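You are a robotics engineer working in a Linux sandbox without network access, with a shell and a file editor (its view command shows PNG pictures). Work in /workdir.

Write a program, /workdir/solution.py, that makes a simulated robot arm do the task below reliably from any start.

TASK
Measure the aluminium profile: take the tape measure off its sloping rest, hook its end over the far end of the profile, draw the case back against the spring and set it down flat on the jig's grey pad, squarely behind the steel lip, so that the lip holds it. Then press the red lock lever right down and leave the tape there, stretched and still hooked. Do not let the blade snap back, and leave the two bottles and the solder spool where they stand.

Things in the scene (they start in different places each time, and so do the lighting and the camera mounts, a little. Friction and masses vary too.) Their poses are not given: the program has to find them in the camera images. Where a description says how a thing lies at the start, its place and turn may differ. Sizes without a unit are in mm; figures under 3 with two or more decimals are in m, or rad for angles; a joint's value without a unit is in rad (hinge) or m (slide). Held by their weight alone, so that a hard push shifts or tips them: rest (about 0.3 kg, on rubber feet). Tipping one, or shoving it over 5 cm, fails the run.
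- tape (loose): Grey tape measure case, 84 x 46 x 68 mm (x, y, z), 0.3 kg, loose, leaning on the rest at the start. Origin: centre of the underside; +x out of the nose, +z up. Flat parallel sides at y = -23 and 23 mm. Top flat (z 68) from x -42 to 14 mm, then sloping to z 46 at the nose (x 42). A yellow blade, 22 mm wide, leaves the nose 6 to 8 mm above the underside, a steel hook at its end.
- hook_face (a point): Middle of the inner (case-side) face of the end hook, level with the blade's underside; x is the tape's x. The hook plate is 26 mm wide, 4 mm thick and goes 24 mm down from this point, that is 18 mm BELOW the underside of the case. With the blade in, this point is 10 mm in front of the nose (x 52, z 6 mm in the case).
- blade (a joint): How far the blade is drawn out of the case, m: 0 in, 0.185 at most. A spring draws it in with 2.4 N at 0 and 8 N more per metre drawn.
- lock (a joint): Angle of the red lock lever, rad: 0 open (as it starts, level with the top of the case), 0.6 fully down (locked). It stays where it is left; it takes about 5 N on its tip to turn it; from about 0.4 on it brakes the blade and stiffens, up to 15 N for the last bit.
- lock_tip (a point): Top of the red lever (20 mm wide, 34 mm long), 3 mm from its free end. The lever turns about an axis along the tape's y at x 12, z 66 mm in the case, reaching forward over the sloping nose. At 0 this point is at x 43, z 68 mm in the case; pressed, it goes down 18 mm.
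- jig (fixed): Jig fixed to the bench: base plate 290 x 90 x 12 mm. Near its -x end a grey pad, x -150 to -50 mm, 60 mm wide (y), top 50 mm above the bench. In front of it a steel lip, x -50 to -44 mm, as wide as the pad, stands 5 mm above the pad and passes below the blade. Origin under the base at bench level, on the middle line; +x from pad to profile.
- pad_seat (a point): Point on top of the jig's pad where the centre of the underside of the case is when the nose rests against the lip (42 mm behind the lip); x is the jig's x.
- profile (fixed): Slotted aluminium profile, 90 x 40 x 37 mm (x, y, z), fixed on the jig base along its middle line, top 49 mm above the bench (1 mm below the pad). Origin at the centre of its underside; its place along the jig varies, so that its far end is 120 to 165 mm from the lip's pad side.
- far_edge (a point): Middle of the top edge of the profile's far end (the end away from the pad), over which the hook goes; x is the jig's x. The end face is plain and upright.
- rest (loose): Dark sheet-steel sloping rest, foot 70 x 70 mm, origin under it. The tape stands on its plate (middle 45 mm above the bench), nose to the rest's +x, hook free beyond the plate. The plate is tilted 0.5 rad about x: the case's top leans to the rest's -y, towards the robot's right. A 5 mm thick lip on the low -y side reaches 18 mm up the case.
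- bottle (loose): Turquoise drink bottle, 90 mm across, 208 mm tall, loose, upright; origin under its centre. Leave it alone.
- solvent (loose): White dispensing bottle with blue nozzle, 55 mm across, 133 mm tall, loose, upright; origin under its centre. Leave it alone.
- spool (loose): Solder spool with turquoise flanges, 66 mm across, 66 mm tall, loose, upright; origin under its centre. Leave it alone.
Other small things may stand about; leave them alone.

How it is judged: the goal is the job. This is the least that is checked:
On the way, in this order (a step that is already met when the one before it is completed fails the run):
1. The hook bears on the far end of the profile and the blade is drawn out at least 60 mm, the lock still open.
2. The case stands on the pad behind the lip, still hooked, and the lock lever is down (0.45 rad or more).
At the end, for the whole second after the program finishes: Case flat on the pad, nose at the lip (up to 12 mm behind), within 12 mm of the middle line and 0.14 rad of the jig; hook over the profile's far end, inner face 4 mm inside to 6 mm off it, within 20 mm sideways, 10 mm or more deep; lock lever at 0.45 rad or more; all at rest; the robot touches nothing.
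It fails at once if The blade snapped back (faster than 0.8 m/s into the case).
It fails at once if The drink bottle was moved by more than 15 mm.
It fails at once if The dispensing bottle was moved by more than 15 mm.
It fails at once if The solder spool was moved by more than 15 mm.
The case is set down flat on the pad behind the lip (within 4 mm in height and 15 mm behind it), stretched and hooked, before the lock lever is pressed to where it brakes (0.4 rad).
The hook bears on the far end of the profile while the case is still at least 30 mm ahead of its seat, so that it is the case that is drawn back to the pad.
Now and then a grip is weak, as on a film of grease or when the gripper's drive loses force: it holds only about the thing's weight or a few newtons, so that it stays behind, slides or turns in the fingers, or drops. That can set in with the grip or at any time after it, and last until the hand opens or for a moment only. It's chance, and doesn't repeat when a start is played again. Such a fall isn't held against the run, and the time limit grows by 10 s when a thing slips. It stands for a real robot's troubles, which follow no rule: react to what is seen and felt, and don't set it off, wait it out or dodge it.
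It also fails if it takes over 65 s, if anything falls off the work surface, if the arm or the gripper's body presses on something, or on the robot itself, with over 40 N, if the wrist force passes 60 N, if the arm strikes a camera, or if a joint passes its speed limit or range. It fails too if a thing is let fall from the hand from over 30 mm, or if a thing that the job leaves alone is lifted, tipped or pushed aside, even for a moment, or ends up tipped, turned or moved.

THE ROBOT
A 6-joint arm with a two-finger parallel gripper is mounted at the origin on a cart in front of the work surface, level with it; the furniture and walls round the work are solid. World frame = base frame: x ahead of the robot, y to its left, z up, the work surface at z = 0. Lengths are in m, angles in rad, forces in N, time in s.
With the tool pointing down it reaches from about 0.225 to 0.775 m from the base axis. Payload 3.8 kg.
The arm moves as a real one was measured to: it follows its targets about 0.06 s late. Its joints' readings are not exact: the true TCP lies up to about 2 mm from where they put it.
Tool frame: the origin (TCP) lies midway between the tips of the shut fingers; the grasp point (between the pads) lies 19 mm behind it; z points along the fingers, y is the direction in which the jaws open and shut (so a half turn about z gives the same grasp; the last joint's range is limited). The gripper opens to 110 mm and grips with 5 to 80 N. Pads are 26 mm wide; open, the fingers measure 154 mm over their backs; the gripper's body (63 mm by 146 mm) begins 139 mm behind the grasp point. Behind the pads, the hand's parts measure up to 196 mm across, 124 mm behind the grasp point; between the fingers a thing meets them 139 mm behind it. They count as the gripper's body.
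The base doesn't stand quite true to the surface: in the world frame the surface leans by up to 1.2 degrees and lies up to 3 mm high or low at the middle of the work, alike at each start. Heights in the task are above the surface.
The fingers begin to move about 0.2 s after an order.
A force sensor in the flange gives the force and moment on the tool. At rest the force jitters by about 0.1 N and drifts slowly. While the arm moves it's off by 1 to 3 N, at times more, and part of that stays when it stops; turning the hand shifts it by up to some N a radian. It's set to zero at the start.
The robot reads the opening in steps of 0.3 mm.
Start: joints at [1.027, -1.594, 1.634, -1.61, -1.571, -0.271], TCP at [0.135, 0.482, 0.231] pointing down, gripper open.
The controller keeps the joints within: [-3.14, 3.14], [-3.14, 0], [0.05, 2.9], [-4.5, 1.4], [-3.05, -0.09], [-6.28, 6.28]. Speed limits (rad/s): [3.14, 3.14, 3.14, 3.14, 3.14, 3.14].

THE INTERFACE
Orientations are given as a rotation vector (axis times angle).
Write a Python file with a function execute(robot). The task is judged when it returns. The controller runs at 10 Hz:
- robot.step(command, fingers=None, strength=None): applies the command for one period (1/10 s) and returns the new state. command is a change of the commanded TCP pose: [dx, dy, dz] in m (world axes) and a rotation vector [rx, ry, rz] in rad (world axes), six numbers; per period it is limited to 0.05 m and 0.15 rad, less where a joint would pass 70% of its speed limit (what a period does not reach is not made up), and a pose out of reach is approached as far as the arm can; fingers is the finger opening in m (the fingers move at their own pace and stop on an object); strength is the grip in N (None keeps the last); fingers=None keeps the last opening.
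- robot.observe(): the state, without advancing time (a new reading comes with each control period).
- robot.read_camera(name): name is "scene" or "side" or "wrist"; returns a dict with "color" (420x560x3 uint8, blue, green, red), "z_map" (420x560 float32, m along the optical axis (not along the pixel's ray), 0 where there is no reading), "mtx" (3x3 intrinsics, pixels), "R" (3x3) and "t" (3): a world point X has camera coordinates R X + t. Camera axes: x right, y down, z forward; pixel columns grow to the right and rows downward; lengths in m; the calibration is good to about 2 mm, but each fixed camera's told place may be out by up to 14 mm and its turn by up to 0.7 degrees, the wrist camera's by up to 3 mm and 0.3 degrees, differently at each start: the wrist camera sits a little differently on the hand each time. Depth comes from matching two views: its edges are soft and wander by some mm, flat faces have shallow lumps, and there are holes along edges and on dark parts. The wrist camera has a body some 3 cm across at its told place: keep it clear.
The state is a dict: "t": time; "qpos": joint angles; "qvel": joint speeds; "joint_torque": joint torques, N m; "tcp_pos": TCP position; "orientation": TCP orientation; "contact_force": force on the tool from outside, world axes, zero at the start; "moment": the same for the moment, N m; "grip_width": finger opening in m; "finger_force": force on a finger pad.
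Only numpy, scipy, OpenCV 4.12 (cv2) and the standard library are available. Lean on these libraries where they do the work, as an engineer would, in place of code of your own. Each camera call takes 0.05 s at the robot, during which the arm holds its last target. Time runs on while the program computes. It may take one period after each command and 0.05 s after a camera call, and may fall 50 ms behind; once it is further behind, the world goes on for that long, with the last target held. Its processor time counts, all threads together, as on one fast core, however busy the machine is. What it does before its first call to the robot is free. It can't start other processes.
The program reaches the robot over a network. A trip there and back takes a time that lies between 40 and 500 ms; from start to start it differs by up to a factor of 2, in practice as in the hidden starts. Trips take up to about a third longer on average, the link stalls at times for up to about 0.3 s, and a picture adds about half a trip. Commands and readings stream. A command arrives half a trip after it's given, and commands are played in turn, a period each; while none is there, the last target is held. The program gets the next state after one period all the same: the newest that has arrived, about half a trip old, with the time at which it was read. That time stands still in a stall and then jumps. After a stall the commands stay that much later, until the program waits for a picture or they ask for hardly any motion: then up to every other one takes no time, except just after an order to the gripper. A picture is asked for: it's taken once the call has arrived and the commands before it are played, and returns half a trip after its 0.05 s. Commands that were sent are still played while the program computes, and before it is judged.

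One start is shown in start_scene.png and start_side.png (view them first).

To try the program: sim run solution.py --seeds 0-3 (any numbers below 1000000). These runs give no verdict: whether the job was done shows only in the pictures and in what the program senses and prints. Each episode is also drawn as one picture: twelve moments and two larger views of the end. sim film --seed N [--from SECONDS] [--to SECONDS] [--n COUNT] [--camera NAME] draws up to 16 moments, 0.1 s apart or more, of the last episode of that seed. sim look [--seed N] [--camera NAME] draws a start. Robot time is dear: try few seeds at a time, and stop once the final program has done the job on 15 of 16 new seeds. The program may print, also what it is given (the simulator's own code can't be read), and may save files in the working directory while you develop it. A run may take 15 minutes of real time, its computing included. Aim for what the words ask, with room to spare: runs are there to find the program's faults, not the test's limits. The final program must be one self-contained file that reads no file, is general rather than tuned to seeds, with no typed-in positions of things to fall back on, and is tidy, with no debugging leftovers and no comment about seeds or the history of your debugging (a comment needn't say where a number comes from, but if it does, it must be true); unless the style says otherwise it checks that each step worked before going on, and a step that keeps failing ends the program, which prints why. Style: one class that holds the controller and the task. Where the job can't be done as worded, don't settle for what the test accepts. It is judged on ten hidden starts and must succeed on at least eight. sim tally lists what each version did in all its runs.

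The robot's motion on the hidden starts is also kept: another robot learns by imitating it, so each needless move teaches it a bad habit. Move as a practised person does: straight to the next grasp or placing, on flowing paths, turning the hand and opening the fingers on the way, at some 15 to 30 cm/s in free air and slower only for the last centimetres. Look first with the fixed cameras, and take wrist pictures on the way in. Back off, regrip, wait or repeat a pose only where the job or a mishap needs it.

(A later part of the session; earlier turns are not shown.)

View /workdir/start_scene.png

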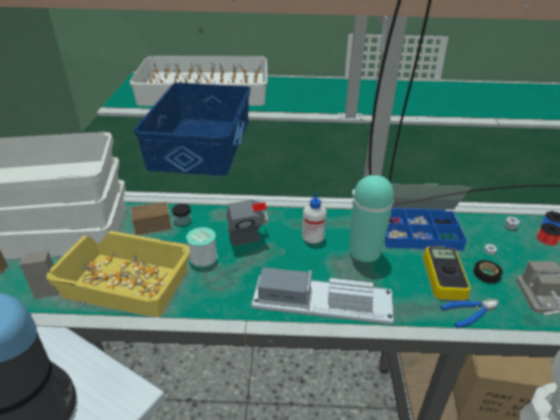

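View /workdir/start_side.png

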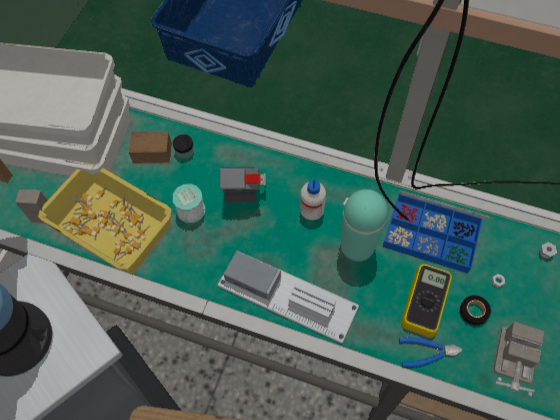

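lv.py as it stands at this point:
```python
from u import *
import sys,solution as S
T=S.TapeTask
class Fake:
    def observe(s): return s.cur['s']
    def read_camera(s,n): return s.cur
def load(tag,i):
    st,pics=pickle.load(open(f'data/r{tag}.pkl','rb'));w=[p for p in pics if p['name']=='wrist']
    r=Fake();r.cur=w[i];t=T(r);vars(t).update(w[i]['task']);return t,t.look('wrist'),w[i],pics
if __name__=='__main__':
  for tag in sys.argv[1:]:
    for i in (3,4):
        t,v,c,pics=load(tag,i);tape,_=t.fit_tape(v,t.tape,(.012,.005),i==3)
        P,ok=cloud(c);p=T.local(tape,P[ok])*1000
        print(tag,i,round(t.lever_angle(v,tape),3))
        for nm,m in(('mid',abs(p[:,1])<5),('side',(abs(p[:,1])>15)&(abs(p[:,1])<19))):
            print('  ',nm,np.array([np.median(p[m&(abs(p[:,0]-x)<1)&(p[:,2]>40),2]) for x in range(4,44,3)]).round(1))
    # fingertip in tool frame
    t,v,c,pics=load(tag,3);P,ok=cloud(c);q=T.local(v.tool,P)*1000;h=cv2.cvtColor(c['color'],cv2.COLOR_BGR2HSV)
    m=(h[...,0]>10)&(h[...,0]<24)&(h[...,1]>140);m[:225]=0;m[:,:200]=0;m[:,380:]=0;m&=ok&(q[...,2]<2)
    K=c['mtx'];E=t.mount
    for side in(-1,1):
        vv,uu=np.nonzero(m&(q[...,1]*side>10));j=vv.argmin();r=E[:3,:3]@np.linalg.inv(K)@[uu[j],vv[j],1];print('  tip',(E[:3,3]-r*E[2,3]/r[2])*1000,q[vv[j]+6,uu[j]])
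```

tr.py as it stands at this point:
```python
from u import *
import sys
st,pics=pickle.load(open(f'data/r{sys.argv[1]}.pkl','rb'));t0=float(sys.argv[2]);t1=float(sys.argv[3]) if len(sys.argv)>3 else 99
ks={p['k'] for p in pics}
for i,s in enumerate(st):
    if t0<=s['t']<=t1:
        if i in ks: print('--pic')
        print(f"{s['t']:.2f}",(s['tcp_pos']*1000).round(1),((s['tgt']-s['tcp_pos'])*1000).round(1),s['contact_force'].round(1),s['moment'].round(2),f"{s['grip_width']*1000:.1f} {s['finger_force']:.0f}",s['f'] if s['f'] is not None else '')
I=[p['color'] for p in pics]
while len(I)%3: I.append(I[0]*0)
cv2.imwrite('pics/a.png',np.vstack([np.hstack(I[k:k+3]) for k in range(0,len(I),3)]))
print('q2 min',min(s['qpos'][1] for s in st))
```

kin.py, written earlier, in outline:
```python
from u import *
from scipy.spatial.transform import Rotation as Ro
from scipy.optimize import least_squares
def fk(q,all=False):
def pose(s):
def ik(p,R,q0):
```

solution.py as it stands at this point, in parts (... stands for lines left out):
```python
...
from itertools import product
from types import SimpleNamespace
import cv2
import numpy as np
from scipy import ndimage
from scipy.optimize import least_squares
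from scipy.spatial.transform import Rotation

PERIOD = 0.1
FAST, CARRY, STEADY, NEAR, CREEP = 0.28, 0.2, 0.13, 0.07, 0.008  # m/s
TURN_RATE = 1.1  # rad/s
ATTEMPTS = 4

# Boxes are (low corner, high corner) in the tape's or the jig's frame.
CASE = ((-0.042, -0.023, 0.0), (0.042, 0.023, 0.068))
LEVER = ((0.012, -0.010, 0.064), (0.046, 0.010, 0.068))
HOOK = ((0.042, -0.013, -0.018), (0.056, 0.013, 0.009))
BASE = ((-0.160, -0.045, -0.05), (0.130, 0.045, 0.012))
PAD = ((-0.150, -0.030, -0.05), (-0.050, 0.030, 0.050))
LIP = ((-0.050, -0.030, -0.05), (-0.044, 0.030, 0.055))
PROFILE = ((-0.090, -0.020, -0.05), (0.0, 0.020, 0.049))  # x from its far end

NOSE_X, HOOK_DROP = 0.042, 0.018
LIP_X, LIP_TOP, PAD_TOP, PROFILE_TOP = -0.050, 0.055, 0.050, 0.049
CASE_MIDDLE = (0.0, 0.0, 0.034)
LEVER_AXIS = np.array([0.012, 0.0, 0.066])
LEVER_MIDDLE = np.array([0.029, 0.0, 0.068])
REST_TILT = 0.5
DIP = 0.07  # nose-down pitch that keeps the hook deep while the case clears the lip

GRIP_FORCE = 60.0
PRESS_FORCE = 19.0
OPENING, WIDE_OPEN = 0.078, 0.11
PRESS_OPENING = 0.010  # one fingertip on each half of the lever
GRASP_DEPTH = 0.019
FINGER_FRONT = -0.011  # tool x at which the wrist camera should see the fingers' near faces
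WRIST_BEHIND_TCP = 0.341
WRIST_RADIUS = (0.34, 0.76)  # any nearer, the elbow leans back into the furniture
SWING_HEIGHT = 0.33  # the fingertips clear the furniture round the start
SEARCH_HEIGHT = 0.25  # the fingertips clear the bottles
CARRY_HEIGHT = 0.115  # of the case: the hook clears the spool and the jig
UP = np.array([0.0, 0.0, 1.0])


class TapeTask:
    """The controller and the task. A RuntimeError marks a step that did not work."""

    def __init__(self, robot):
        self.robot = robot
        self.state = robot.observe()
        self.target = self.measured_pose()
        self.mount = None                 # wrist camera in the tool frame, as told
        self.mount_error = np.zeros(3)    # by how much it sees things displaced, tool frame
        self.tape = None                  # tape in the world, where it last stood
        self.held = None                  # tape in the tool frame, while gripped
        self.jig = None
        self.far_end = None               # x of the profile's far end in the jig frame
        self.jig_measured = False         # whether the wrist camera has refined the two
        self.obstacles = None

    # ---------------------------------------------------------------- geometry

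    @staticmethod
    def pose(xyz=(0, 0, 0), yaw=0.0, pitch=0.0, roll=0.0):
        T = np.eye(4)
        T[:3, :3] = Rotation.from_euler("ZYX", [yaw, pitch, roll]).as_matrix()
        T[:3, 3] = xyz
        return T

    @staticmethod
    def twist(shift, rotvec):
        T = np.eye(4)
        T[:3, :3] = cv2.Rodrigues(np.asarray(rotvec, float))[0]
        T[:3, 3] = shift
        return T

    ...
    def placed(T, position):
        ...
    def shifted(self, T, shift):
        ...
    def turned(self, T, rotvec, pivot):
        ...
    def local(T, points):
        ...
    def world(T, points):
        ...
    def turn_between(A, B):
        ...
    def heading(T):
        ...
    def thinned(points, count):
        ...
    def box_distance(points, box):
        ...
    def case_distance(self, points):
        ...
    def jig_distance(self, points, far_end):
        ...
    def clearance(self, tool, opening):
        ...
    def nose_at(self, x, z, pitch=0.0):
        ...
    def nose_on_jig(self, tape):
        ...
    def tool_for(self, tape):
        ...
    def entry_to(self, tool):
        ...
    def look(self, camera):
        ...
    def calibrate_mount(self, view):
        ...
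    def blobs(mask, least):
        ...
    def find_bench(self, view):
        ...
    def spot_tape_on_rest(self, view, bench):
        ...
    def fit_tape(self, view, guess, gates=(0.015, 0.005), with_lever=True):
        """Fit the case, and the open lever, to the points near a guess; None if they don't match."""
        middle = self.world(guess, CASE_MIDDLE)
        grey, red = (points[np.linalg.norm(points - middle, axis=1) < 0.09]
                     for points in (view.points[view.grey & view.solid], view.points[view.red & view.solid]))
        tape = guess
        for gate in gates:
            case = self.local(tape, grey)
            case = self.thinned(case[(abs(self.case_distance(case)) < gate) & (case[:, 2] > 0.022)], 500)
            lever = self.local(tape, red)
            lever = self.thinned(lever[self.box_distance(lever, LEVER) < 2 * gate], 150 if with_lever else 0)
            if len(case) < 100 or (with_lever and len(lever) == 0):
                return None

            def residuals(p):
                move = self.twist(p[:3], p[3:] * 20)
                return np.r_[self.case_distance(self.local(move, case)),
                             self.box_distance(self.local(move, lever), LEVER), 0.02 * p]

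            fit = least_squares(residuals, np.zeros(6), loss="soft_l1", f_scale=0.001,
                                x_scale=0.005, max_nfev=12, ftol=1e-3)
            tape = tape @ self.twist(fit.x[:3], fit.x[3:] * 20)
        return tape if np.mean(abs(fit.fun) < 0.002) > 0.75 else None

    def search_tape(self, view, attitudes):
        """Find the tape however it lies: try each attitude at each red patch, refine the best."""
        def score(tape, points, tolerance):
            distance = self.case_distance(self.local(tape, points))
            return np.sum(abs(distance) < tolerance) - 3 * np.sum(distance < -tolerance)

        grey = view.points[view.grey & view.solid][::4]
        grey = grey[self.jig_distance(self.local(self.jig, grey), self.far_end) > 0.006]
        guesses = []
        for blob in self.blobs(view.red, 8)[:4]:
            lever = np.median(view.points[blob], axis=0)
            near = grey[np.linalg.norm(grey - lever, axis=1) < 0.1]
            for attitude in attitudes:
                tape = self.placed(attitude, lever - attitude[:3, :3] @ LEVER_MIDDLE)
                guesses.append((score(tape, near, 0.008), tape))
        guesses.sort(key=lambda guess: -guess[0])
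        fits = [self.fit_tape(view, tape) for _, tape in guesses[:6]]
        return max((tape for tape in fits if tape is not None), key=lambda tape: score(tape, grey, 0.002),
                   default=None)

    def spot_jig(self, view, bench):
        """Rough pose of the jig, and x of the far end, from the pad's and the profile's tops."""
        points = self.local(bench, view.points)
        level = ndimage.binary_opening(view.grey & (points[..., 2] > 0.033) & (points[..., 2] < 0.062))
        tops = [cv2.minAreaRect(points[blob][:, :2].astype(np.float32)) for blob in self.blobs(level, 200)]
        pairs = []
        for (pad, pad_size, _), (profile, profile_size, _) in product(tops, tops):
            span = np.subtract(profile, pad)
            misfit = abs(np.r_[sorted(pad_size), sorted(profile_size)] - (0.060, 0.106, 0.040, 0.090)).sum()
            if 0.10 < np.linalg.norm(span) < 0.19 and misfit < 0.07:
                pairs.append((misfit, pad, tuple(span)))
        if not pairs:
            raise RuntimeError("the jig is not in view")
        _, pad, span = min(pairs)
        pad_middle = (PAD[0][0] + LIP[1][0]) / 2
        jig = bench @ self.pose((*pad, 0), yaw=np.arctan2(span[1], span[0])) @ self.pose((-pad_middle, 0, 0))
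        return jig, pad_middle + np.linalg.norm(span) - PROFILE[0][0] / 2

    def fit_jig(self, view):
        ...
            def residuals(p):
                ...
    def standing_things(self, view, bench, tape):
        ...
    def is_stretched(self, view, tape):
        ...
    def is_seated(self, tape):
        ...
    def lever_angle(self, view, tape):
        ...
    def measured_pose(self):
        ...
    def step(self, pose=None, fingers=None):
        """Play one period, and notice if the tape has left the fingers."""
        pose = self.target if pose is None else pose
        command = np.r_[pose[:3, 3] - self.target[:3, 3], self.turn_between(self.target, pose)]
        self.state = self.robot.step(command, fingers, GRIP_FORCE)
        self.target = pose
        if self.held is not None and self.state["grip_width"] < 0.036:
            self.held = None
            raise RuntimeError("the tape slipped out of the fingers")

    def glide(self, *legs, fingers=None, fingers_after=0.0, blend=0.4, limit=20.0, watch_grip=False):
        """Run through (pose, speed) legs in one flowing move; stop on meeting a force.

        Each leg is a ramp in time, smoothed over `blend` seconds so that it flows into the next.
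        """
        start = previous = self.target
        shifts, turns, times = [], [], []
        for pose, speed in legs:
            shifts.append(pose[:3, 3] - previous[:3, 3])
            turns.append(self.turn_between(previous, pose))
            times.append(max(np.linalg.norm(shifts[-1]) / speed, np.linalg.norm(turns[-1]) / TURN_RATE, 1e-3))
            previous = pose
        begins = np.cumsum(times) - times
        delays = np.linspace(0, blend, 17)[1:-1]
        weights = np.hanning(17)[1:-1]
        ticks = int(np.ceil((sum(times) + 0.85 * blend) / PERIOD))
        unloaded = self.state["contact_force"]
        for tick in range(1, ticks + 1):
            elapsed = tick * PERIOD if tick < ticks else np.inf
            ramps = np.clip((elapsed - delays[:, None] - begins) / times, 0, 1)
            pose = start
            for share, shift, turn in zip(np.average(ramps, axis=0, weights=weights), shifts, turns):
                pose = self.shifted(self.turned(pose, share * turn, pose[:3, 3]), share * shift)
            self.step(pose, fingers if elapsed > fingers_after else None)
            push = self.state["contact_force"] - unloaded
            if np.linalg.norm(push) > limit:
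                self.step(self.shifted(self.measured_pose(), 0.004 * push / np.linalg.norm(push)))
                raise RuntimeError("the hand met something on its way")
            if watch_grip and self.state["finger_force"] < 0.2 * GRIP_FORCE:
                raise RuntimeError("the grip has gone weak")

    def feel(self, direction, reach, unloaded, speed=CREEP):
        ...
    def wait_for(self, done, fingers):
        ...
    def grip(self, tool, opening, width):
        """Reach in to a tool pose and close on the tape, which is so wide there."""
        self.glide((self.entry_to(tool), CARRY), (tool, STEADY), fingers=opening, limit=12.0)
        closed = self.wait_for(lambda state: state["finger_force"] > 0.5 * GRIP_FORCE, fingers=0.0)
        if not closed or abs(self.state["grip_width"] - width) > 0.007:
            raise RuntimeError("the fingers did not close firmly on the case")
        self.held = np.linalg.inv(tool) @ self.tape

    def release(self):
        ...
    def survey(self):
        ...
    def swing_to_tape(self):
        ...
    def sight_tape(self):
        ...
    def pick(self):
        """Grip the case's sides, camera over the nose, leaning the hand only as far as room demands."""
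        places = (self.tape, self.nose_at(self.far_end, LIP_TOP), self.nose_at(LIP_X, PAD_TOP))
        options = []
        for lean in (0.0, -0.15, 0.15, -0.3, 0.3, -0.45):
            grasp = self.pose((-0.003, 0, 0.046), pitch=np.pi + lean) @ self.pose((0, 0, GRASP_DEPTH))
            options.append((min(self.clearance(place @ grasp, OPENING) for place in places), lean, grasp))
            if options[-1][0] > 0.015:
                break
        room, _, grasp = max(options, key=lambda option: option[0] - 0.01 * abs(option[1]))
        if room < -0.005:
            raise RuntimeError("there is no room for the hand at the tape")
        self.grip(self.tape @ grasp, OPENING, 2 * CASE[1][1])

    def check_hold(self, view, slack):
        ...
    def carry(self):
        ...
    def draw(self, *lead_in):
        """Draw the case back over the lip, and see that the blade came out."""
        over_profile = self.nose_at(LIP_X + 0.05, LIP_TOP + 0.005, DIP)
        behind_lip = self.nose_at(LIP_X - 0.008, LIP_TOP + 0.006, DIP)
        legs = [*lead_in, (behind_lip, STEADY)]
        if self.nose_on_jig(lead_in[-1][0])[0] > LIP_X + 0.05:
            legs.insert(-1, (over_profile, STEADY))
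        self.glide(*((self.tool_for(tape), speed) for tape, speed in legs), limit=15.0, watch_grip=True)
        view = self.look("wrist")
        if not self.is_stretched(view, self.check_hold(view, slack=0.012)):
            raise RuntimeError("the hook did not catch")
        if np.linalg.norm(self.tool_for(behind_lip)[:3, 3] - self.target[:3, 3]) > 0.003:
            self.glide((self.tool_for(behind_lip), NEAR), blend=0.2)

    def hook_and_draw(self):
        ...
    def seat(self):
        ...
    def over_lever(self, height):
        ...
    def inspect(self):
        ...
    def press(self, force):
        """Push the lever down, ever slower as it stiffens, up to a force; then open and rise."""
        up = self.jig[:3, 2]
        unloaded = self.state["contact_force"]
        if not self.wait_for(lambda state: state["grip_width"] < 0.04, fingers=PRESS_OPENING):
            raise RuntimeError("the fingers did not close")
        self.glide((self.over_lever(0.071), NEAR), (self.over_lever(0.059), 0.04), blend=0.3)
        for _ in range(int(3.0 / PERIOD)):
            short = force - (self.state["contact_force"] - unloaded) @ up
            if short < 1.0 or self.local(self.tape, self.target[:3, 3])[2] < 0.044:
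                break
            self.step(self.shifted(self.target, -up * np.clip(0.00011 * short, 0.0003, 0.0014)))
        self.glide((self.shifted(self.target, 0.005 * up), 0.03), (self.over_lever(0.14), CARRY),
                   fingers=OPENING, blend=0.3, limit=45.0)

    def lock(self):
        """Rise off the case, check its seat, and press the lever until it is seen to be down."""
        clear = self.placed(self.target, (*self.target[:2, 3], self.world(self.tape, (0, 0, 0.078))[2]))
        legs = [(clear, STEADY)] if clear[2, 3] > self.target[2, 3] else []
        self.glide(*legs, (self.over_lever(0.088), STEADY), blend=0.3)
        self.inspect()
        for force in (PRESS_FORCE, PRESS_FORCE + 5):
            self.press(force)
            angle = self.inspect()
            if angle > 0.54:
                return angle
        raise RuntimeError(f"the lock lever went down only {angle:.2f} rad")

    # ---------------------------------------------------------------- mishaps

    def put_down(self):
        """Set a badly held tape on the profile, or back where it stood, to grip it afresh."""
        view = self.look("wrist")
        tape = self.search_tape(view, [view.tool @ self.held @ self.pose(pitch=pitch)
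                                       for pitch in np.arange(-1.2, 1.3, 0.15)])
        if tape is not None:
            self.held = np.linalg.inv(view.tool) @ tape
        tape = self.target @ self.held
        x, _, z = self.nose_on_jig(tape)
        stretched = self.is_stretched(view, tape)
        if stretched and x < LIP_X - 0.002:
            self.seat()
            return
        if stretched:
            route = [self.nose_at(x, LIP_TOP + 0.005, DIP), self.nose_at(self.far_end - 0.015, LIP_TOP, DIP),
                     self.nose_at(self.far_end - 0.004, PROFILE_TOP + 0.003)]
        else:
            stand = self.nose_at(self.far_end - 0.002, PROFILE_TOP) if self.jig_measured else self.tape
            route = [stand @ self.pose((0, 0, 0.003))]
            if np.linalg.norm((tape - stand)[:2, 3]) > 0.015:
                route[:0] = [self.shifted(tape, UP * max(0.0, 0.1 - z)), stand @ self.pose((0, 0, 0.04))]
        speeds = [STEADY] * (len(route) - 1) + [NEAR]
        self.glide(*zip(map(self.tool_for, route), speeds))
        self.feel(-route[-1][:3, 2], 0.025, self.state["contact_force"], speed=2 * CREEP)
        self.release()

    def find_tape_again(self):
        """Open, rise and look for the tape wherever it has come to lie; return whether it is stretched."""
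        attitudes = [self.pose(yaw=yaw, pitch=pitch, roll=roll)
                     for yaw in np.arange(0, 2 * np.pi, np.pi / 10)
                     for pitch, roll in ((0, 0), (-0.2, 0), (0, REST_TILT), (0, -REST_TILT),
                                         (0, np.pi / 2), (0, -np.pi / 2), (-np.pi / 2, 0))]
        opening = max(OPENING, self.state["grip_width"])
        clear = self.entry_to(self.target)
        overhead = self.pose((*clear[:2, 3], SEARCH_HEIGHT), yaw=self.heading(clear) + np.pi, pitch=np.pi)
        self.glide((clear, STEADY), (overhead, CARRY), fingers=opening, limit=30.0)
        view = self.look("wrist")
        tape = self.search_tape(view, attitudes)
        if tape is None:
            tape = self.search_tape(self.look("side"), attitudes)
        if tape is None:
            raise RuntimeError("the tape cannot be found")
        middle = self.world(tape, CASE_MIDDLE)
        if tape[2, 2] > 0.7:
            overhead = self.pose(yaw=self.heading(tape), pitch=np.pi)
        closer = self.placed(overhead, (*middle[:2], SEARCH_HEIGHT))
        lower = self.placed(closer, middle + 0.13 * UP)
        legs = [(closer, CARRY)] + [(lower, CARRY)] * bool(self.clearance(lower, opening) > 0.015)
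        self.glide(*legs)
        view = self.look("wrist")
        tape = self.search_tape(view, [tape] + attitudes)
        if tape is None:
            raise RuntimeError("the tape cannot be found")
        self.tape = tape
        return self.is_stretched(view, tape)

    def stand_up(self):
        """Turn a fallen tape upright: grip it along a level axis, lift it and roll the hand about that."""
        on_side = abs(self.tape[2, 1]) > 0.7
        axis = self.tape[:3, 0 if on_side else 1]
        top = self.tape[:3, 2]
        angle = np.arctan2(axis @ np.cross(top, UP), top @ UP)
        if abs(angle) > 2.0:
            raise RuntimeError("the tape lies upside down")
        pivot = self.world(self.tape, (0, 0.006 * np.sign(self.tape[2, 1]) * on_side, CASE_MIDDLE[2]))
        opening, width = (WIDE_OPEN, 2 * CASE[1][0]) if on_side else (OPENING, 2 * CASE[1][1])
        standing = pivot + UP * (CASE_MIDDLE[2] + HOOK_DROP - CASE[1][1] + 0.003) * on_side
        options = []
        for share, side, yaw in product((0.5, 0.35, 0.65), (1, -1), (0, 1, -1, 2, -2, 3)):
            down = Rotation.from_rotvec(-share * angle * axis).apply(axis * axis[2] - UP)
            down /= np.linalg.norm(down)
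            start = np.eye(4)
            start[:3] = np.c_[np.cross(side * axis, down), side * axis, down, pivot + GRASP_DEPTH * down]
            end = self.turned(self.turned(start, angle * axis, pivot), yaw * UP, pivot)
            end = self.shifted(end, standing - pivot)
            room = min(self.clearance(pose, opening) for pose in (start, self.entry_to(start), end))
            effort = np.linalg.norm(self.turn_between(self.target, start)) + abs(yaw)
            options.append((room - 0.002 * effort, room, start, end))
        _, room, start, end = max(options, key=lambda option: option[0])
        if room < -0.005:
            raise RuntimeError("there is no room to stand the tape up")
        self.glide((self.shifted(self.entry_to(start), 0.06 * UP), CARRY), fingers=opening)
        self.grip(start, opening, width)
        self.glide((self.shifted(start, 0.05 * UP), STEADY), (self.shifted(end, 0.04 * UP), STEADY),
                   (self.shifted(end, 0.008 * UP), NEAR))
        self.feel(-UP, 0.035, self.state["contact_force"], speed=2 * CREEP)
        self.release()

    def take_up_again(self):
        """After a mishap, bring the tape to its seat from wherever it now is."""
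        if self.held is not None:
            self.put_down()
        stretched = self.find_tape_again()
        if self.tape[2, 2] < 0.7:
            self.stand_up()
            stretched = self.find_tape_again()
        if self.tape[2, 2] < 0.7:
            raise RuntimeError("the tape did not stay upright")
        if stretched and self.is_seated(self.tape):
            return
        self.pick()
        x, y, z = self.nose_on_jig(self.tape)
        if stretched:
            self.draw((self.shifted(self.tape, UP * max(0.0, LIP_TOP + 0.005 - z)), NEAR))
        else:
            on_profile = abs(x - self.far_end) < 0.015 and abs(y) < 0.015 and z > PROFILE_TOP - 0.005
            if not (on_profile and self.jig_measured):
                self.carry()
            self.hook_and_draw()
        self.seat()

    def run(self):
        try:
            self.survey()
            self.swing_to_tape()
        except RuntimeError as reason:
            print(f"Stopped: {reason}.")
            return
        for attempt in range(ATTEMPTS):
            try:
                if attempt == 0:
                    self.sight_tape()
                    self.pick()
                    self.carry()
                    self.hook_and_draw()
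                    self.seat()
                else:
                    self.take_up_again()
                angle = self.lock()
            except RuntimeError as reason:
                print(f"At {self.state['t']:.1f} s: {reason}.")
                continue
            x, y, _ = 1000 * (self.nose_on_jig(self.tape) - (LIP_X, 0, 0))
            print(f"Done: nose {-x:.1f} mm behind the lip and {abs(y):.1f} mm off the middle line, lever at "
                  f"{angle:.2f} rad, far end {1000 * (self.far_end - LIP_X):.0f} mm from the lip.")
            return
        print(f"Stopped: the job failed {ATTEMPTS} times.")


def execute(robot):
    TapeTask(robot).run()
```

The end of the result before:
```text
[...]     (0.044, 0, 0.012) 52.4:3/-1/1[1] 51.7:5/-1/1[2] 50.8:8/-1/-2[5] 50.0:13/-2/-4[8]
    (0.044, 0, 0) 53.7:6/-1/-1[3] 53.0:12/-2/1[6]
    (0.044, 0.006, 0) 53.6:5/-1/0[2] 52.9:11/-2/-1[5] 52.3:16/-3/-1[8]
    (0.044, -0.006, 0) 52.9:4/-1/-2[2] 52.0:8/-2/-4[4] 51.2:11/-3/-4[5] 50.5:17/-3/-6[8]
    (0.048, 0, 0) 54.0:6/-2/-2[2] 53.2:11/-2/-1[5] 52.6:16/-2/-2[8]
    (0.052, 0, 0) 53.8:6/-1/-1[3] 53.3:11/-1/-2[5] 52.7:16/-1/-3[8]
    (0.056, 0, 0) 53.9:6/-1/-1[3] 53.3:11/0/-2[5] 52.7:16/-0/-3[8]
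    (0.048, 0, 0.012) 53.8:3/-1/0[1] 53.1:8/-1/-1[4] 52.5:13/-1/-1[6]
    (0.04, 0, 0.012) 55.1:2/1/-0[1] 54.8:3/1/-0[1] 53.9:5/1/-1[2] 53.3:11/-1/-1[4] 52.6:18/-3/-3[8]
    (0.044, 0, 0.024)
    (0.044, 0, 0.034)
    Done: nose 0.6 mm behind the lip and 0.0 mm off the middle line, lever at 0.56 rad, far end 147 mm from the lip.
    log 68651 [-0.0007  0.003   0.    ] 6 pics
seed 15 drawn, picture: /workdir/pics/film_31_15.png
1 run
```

```bash
cd /workdir; python3 - <<'E'
s=open('solution.py').read()
def rep(a,b):
    global s
    assert s.count(a)==1,(s.count(a),a)
    s=s.replace(a,b)
rep("PRESS_OPENING = 0.010  # one fingertip on each half of the lever","PRESS_OPENING = 0.012  # the fingertips straddle the nose's middle, which stops shut ones short")
rep('''        return tape if np.mean(abs(fit.fun) < 0.002) > 0.75 else None
''','''        if np.mean(abs(fit.fun) < 0.002) < 0.75:
            return None
        return self.centred_on_lever(view, tape)

    def centred_on_lever(self, view, tape):
        """Seen from above, the lever's colour marks the middle line more sharply than depth does."""
        points = self.local(tape, view.points[view.red])
        lever = points[self.box_distance(points, ((0.012, -0.016, 0.046), (0.048, 0.016, 0.072))) < 0]
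        if len(lever) < 60 or tape[:3, 2] @ view.tool[:3, 2] > -0.9:
            return tape
        return tape @ self.pose((0, lever[:, 1].mean(), 0))
''')
i=s.index("    def search_tape");j=s.index("    def spot_jig")
s=s[:i]+'''    def tape_score(self, tape, points, tolerance):
        """Points on the case's surface speak for a pose, points inside it against."""
        distance = self.case_distance(self.local(tape, points))
        return np.sum(abs(distance) < tolerance) - 3 * np.sum(distance < -tolerance)

    def guess_tape(self, view, attitudes):
        """Try each attitude with its lever on each red patch; return the poses, the likeliest first."""
        grey = view.points[view.grey & view.solid][::4]
        grey = grey[self.jig_distance(self.local(self.jig, grey), self.far_end) > 0.006]
        guesses = []
        for blob in self.blobs(view.red, 8)[:4]:
            lever = np.median(view.points[blob], axis=0)
            near = grey[np.linalg.norm(grey - lever, axis=1) < 0.1]
            for attitude in attitudes:
                tape = self.placed(attitude, lever - attitude[:3, :3] @ LEVER_MIDDLE)
                guesses.append((self.tape_score(tape, near, 0.008), tape))
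        return [tape for _, tape in sorted(guesses, key=lambda guess: -guess[0])]

    def search_tape(self, view, attitudes):
        """Find the tape in a wrist picture, lying in about one of the attitudes; None if it isn't there."""
        fits = [self.fit_tape(view, guess) for guess in self.guess_tape(view, attitudes)[:6]]
        grey = view.points[view.grey & view.solid][::2]
        return max((tape for tape in fits if tape is not None),
                   key=lambda tape: self.tape_score(tape, grey, 0.002), default=None)

'''+s[j:]
rep('< 0.2 * GRIP_FORCE','< 0.6 * GRIP_FORCE')
rep('''        self.glide((self.entry_to(tool), CARRY), (tool, STEADY), fingers=opening, limit=12.0)
        closed = self.wait_for(lambda state: state["finger_force"] > 0.5 * GRIP_FORCE, fingers=0.0)
''','''        legs = [(tool, STEADY)]
        if not self.is_near(self.target, tool, 0.025, 0.3):
            legs.insert(0, (self.entry_to(tool), CARRY))
        self.glide(*legs, fingers=opening, limit=15.0)
        closed = self.wait_for(lambda state: state["finger_force"] > 0.7 * GRIP_FORCE, fingers=0.0)
''')
rep('''    @staticmethod
    def heading(T):''','''    def is_near(self, A, B, distance, angle):
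        return np.linalg.norm(A[:3, 3] - B[:3, 3]) < distance and np.linalg.norm(self.turn_between(A, B)) < angle

    @staticmethod
    def heading(T):''')
rep('''        if np.linalg.norm(self.tool_for(behind_lip)[:3, 3] - self.target[:3, 3]) > 0.003:''','''        if not self.is_near(self.target @ self.held, behind_lip, 0.003, 0.06):''')
rep("0.005 * up), 0.03)","0.005 * up), 0.05)")
rep("angle > 0.54","angle > 0.53")
i=s.index("    def put_down");j=s.index("    def stand_up")
s=s[:i]+'''    def put_down(self):
        """Set a badly held tape on the jig, or back where it stood, to grip it afresh."""
        view = self.look("wrist")
        tape = self.search_tape(view, [view.tool @ self.held @ self.pose(pitch=pitch)
                                       for pitch in np.arange(-1.2, 1.3, 0.15)])
        if tape is not None and self.is_near(tape, self.tape, 0.005, 0.1):
            self.tape, self.held = tape, None
            return
        if tape is not None and self.is_near(tape, view.tool @ self.held, 0.07, 1.4):
            self.held = np.linalg.inv(view.tool) @ tape
        if self.state["grip_width"] < EMPTY_WIDTH:
            self.held = None
            return
        tape = self.target @ self.held
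        x, _, z = self.nose_on_jig(tape)
        stretched = self.is_stretched(view, tape)
        if stretched and x < LIP_X - 0.002:
            self.seat()
            return
        if stretched:
            route = [self.nose_at(x, LIP_TOP + 0.005, DIP), self.nose_at(self.far_end - 0.015, LIP_TOP, DIP),
                     self.nose_at(self.far_end - 0.004, PROFILE_TOP + 0.003)]
        else:
            stand = self.nose_at(self.far_end - 0.002, PROFILE_TOP) if self.jig_measured else self.tape
            route = [stand @ self.pose((0, 0, 0.003))]
            if np.linalg.norm(self.local(stand, tape[:3, 3])[:2]) > 0.015:
                route[:0] = [self.shifted(tape, UP * max(0.0, 0.1 - z)), stand @ self.pose((0, 0, 0.04))]
        speeds = [STEADY] * (len(route) - 1) + [NEAR]
        self.glide(*zip(map(self.tool_for, route), speeds))
        self.feel(-route[-1][:3, 2], 0.025, self.state["contact_force"], speed=2 * CREEP)
        self.release()

    def find_tape_again(self):
        """Open the hand and look for the tape, first where it last stood; return whether it is stretched."""
        opening = max(OPENING, self.state["grip_width"])
        tape = None
        if np.linalg.norm(self.world(self.tape, CASE_MIDDLE) - self.target[:3, 3]) < 0.12:
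            self.wait_for(lambda state: state["grip_width"] > 0.06, fingers=opening)
            view = self.look("wrist")
            tape = self.fit_tape(view, self.tape, with_lever=False)
        if tape is None or not self.is_near(tape, self.tape, 0.012, 0.15) or tape[2, 2] < UPRIGHT:
            view, tape = self.search_from_above(opening)
        self.tape = tape
        return self.is_stretched(view, tape)

    def search_from_above(self, opening):
        """Rise to find the tape however it lies, then move over it for a close picture."""
        attitudes = [self.pose(yaw=yaw, pitch=pitch, roll=roll)
                     for yaw in np.arange(0, 2 * np.pi, np.pi / 10)
                     for pitch, roll in ((0, 0), (-0.2, 0), (0, REST_TILT), (0, -REST_TILT),
                                         (0, np.pi / 2), (0, -np.pi / 2), (-np.pi / 2, 0))]
        clear = self.entry_to(self.target)
        jaws = self.target[:3, 1]
        overhead = self.pose((*clear[:2, 3], SEARCH_HEIGHT), yaw=np.arctan2(-jaws[0], jaws[1]), pitch=np.pi)
        legs = [(clear, STEADY)] if self.target[2, 3] < 0.15 else []
        self.glide(*legs, (overhead, CARRY), fingers=opening, limit=30.0)
        tape = self.search_tape(self.look("wrist"), attitudes)
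        if tape is None:
            tape = next(iter(self.guess_tape(self.look("side"), attitudes)), None)
        if tape is None:
            raise RuntimeError("the tape cannot be found")
        middle = self.world(tape, CASE_MIDDLE)
        if tape[2, 2] > UPRIGHT:
            overhead = self.pose(yaw=self.heading(tape), pitch=np.pi)
        legs = [(self.placed(overhead, (*middle[:2], SEARCH_HEIGHT)), CARRY)]
        lower = self.placed(overhead, middle + 0.13 * UP)
        if self.clearance(lower, opening) > 0.015:
            legs.append((lower, CARRY))
        self.glide(*legs)
        view = self.look("wrist")
        tape = self.search_tape(view, [tape] + attitudes)
        if tape is None:
            raise RuntimeError("the tape cannot be found")
        return view, tape

'''+s[j:]
rep('self.state["grip_width"] < 0.036','self.state["grip_width"] < EMPTY_WIDTH')
rep("GRASP_DEPTH = 0.019\n","EMPTY_WIDTH = 0.036\nGRASP_DEPTH = 0.019\n")
rep("REST_TILT = 0.5\n","REST_TILT = 0.5\nUPRIGHT = 0.7  # least cosine of the case's tilt at which it is gripped from above\n")
s=s.replace("self.tape[2, 2] < 0.7","self.tape[2, 2] < UPRIGHT")
rep("ATTEMPTS = 4","ATTEMPTS = 6")
open('solution.py','w').write(s)
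E
cat > cy.py <<'E'
from lv import *
for tag in('39103','68651','98654','25645','24016','26331','75676','81508','92862','95466'):
    t,v,c,pics=load(tag,0);t.mount_error=np.zeros(3);v=t.look('wrist');t.calibrate_mount(v);e=t.mount_error;o=[]
    n=len([p for p in pics if p['name']=='wrist'])
    for i in range(n):
        t,v,c,_=load(tag,i);t.mount_error=e;v=t.look('wrist')
        if t.held is not None:
            a=t.fit_tape(v,v.tool@t.held);o.append(T.local(v.tool,T.world(a,S.LEVER_MIDDLE))[1]*1e3)
    print(tag,e*1e3,np.round(o,1))
E
python3 cy.py
```

```text
39103 [ 1.6315 -0.0171  0.    ] [0.1 0.1]
68651 [-0.7015  2.9687  0.    ] [0.4 0.4]
98654 [1.7078 0.8268 0.    ] [ 0.1 -0. ]
25645 [-1.5374  0.699   0.    ] [-0.1 -0.1]
24016 [1.5784 2.2948 0.    ] [0.3 0.2]
26331 [-0.9556  0.5224  0.    ] [0.3 0.3]
75676 [-0.0494 -0.8972  0.    ] [0.1 0.1]
81508 [ 0.0583 -0.8023  0.    ] [0.5 0.5]
92862 [0.6406 1.0834 0.    ] [0.5 0.5]
95466 [ 2.3875 -0.8444  0.    ] [0.8 0.7]
```

```bash
cd /workdir; cat solution.py tail.py > dev.py; sim run dev.py --seeds 18-23 | grep -v drawn
```

```text
seed 18: ran (19.19 s, 0.12 s of it while the program computed)
  peaks (forces smoothed over 0.04 s; joint_speed as a share of its limit): {'wrist_N': 21.04, 'joint_speed': 0.39}
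  printed:
    Done: nose 2.1 mm behind the lip and 0.7 mm off the middle line, lever at 0.59 rad, far end 162 mm from the lip.
    log 24319 [0.0007 0.0001 0.    ] 6 pics
seed 19: ran (18.83 s, 0.12 s of it while the program computed)
  peaks (forces smoothed over 0.04 s; joint_speed as a share of its limit): {'wrist_N': 21.93, 'joint_speed': 0.34}
  printed:
    Done: nose 0.9 mm behind the lip and 0.6 mm off the middle line, lever at 0.57 rad, far end 137 mm from the lip.
    log 672 [0.0008 0.0023 0.    ] 6 pics
seed 20: ran (18.37 s, 0.05 s of it while the program computed)
  peaks (forces smoothed over 0.04 s; joint_speed as a share of its limit): {'wrist_N': 18.73, 'joint_speed': 0.28}
  printed:
    Done: nose 1.7 mm behind the lip and 1.7 mm off the middle line, lever at 0.57 rad, far end 140 mm from the lip.
    log 44918 [0.0001 0.0003 0.    ] 6 pics
seed 21: ran (18.49 s, 0.06 s of it while the program computed)
  peaks (forces smoothed over 0.04 s; joint_speed as a share of its limit): {'wrist_N': 19.96, 'joint_speed': 0.3}
  printed:
    Done: nose 0.5 mm behind the lip and 1.6 mm off the middle line, lever at 0.58 rad, far end 150 mm from the lip.
    log 83016 [-0.0007  0.0004  0.    ] 6 pics
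seed 22: ran (18.94 s, 0.06 s of it while the program computed)
  peaks (forces smoothed over 0.04 s; joint_speed as a share of its limit): {'wrist_N': 23.32, 'joint_speed': 0.23}
  printed:
    Done: nose 1.0 mm behind the lip and 0.8 mm off the middle line, lever at 0.56 rad, far end 143 mm from the lip.
    log 71750 [ 0.0011 -0.0002  0.    ] 6 pics
seed 23: ran (18.97 s, 0.12 s of it while the program computed)
  peaks (forces smoothed over 0.04 s; joint_speed as a share of its limit): {'wrist_N': 20.1, 'joint_speed': 0.29}
  printed:
    Done: nose 0.9 mm behind the lip and 0.1 mm off the middle line, lever at 0.57 rad, far end 151 mm from the lip.
    log 13445 [ 0.0013 -0.0001  0.    ] 6 pics
6 run
```

```bash
cd /workdir; cat > flt.py <<'E'

def weak(n0):
    def f(s,fi,st):
        if s.n>=n0 and not getattr(s,'done',0):
            if fi: s.done=1
            else: return fi,8.
        return fi,st
    return f
def drop(n0,k=2,w=.06):
    def f(s,fi,st):
        if n0<=s.n<n0+k: return w,st
        if s.n==n0+k and fi is None: return 0.,st
        return fi,st
    return f
E
r(){ (cat solution.py tail.py flt.py; echo "FAULT=$2") > dev.py; echo "== $2"; sim run dev.py --seeds $1; }
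r 18 "weak(24)"; r 19 "weak(44)"; r 20 "drop(9)"; r 21 "weak(2)"
```

```text
== weak(24)
seed 18: ran (22.72 s, 0.14 s of it while the program computed)
  peaks (forces smoothed over 0.04 s; joint_speed as a share of its limit): {'wrist_N': 21.79, 'joint_speed': 0.39}
  printed:
    At 8.5 s: the grip has gone weak.
    Done: nose 2.2 mm behind the lip and 0.7 mm off the middle line, lever at 0.60 rad, far end 162 mm from the lip.
    log 24319 [0.0007 0.0001 0.    ] 8 pics
seed 18 drawn, picture: /workdir/pics/film_38_18.png
1 run
== weak(44)
seed 19: ran (23.79 s, 0.14 s of it while the program computed)
  peaks (forces smoothed over 0.04 s; joint_speed as a share of its limit): {'wrist_N': 23.77, 'joint_speed': 0.34}
  printed:
    At 10.2 s: the grip has gone weak.
    Done: nose 0.9 mm behind the lip and 0.7 mm off the middle line, lever at 0.56 rad, far end 136 mm from the lip.
    log 672 [0.0008 0.0023 0.    ] 8 pics
seed 19 drawn, picture: /workdir/pics/film_39_19.png
1 run
== drop(9)
seed 20: ran (18.22 s, 0.95 s of it while the program computed)
  peaks (forces smoothed over 0.04 s; joint_speed as a share of its limit): {'wrist_N': 5.74, 'joint_speed': 0.28}
  printed:
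    At 6.8 s: the grip has gone weak.
    At 7.1 s: the tape slipped out of the fingers.
    At 9.9 s: there is no room to stand the tape up.
    At 12.2 s: there is no room to stand the tape up.
    At 14.4 s: there is no room to stand the tape up.
    At 16.8 s: there is no room to stand the tape up.
    Stopped: the job failed 6 times.
    log 44918 [0.0001 0.0003 0.    ] 11 pics
seed 20 drawn, picture: /workdir/pics/film_40_20.png
1 run
== weak(2)
seed 21: ran (20.18 s, 0.12 s of it while the program computed)
  peaks (forces smoothed over 0.04 s; joint_speed as a share of its limit): {'wrist_N': 20.11, 'joint_speed': 0.3}
  printed:
    At 5.6 s: the grip has gone weak.
    Done: nose -0.2 mm behind the lip and 2.8 mm off the middle line, lever at 0.58 rad, far end 151 mm from the lip.
    log 83016 [-0.0008  0.0005  0.    ] 8 pics
seed 21 drawn, picture: /workdir/pics/film_41_21.png
1 run
```

```bash
cd /workdir; python3 tr.py 44918 6.3 7.4 | cut -c1-120
```

View /workdir/pics/film_40_20.png

View /workdir/pics/film_39_19.png

```text
6.32 [626.7 -22.  105.7] [ 0.1 -0.4  2. ] [ 4.4 -3.4 -3.5] [-1.74  0.81 -0.18] 43.8 60 
6.42 [622.3 -27.8 116.4] [-0.  -0.4  1.9] [ 5.6 -3.7 -2.9] [-1.6   0.56 -0.24] 43.8 60 
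6.52 [612.8 -36.7 123.5] [-0.7 -0.8  1.5] [ 5.5 -3.7 -3.5] [-1.49  0.67 -0.19] 43.8 60 
6.62 [599.  -48.4 127.5] [-1.4 -1.4  1. ] [ 3.9 -3.2 -3.8] [-1.4   0.86 -0.11] 43.8 60 0.06
6.72 [583.9 -61.  130.5] [-1.4 -1.5  0.9] [ 3.1 -3.5 -4.1] [-1.21  0.83 -0.12] 43.8 60 0.06
6.82 [568.9 -73.8 133.6] [-1.6 -1.5  0.7] [ 3.8 -4.   0.2] [-0.64  0.44 -0.12] 50.5 0 0.0
--pic
7.13 [552.2 -88.  137.3] [ 0.  -0.  -0.1] [ 3.8 -4.8  0.3] [-0.51  0.34 -0.14] 12.5 0 
7.23 [552.2 -88.1 137.5] [ 0. -0.  0.] [ 4.  -4.7  0.2] [-0.51  0.33 -0.14] 1.6 0 0.078
7.33 [552.1 -88.1 137.9] [ 0.1  0.  -0.1] [ 3.9 -4.5 -1. ] [-0.52  0.34 -0.14] 0.5 0 0.078
q2 min -1.594548
```

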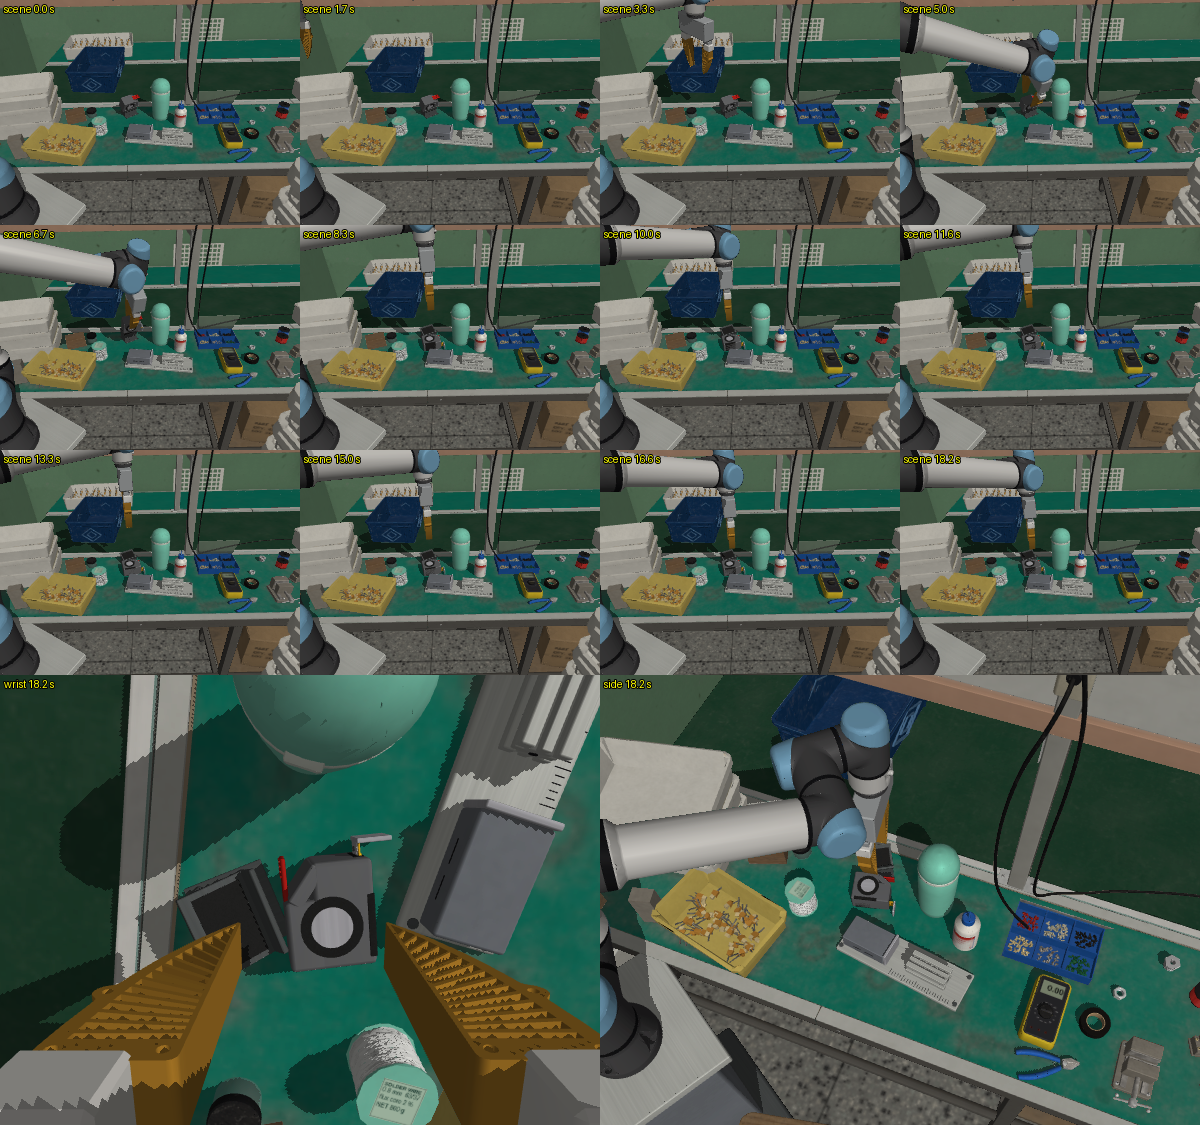

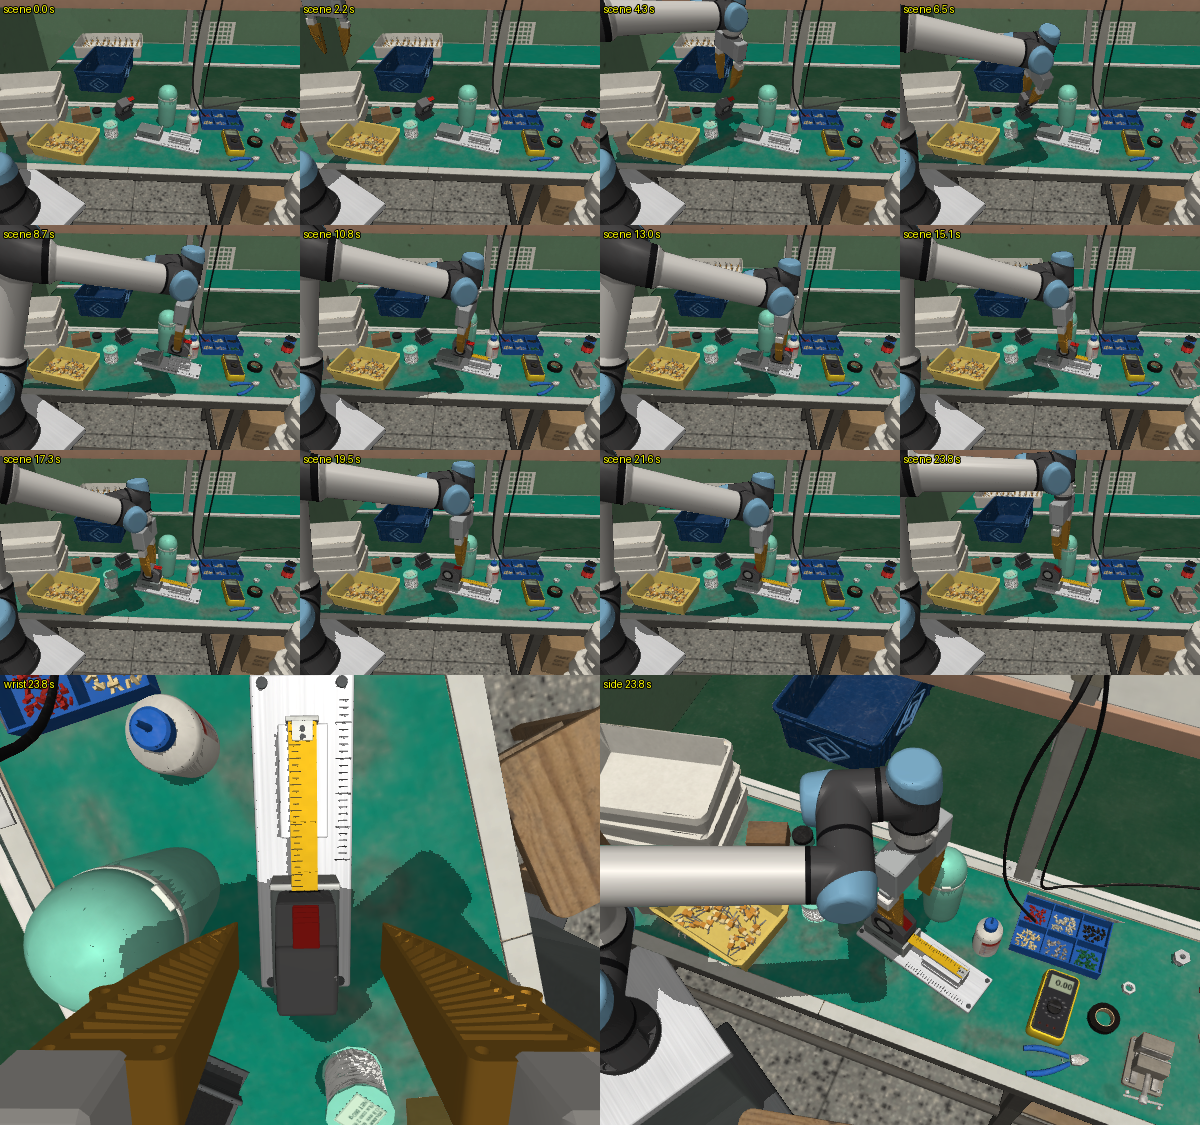

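```bash
cd /workdir; python3 - <<'E'
s=open('solution.py').read()
def rep(a,b):
    global s
    assert s.count(a)>=1,(s.count(a),a)
    s=s.replace(a,b)
rep("WRIST_RADIUS = (0.34, 0.76)","WRIST_RADIUS = (0.34, 0.83)")
for m in('"there is no room for the hand at the tape"','"there is no room to stand the tape up"','"the tape lies upside down"','"the tape cannot be found"'):
    rep("RuntimeError("+m,"LookupError("+m)
rep('''    """The controller and the task. A RuntimeError marks a step that did not work."""''','''    """The controller and the task.

    A RuntimeError marks a step that did not work and is tried again, a LookupError a dead end.
    """''')
rep('''            raise LookupError("the tape cannot be found")
        return view, tape
''','''            raise RuntimeError("the tape is not where it was glimpsed")
        self.obstacles = np.r_[self.obstacles, self.standing_things(view, self.find_bench(view), tape)]
        return view, tape
''')
i=s.index("    def run(self)");j=s.index("def execute")
s=s[:i]+'''    def attempt(self, first):
        if first:
            self.sight_tape()
            self.pick()
            self.carry()
            self.hook_and_draw()
            self.seat()
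        else:
            self.take_up_again()
        angle = self.lock()
        x, y, _ = 1000 * (self.nose_on_jig(self.tape) - (LIP_X, 0, 0))
        print(f"Done: nose {-x:.1f} mm behind the lip and {abs(y):.1f} mm off the middle line, lever at "
              f"{angle:.2f} rad, far end {1000 * (self.far_end - LIP_X):.0f} mm from the lip.")

    def run(self):
        try:
            self.survey()
            self.swing_to_tape()
            for count in range(ATTEMPTS):
                try:
                    self.attempt(first=count == 0)
                    return
                except RuntimeError as reason:
                    print(f"At {self.state['t']:.1f} s: {reason}.")
            print(f"Stopped: the job failed {ATTEMPTS} times.")
        except (RuntimeError, LookupError) as reason:
            print(f"Stopped: {reason}.")


'''+s[j:]
open('solution.py','w').write(s)
E
cat > su.py <<'E'
from lv import *
from kin import ik,fk,Ro
import sys
t,v,c,pics=load(sys.argv[1],int(sys.argv[2]));print(t.tape,t.world(t.tape,S.CASE_MIDDLE))
t.obstacles=np.r_[t.obstacles,t.standing_things(v,t.find_bench(v),t.tape)]
oc=t.clearance;seen=set()
def cl(p,o):
    r=oc(p,o);w=t.world(p,(0,0,-.341));k=(round(r,3),round(np.hypot(*w[:2]),2),*p[:3,2].round(2))
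    if k not in seen: seen.add(k);print(*k)
    return r
t.clearance=cl;q=[c['s']['qpos']]
def gl(*legs,**k):
    for p,_ in legs: q[0]=ik(p[:3,3],Ro.from_matrix(p[:3,:3]),q[0]);print('go',p[:3,3],q[0])
t.glide=gl;t.grip=lambda p,*a:gl((p,0));t.feel=lambda*a,**k:0;t.release=lambda:0
t.stand_up()
E
python3 su.py 44918 5
```

```text
[[ 0.0055  0.2132  0.977   0.5795]
 [-0.0699 -0.9745  0.2131 -0.0594]
 [ 0.9975 -0.0695  0.0095  0.0081]
 [ 0.      0.      0.      1.    ]] [ 0.6127 -0.0521  0.0084]
-1.0 0.84 -0.7 -0.1 -0.71
-1.0 0.87 -0.7 -0.1 -0.71
-0.008 0.41 0.68 0.2 -0.71
-0.022 0.61 0.2 0.68 -0.71
-0.01 0.45 0.53 -0.46 -0.71
-0.032 0.79 -0.46 0.53 -0.71
-0.011 0.67 -0.1 -0.7 -0.71
-0.018 0.78 -0.52 -0.05 -0.85
-0.016 0.8 -0.52 -0.05 -0.85
-0.014 0.37 0.82 0.22 -0.53
-0.027 0.61 0.26 0.81 -0.53
-0.019 0.43 0.63 -0.57 -0.53
-0.032 0.83 -0.54 0.66 -0.53
-0.011 0.69 -0.14 -0.84 -0.53
-1.0 0.88 -0.84 -0.1 -0.53
-0.013 0.61 0.26 0.81 -0.53
-1.0 0.88 -0.84 -0.15 -0.53
-1.0 0.92 -0.84 -0.15 -0.53
-0.008 0.47 0.49 0.17 -0.85
-0.032 0.61 0.13 0.51 -0.85
-0.011 0.48 0.41 -0.33 -0.85
-0.032 0.75 -0.36 0.38 -0.85
-0.011 0.64 -0.05 -0.52 -0.85
-0.017 0.78 -0.51 -0.1 -0.85
Traceback (most recent call last):
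  File "/workdir/su.py", line 15, in <module>
    t.stand_up()
    ~~~~~~~~~~^^
  File "/workdir/solution.py", line 714, in stand_up
    raise LookupError("there is no room to stand the tape up")
LookupError: there is no room to stand the tape up
```

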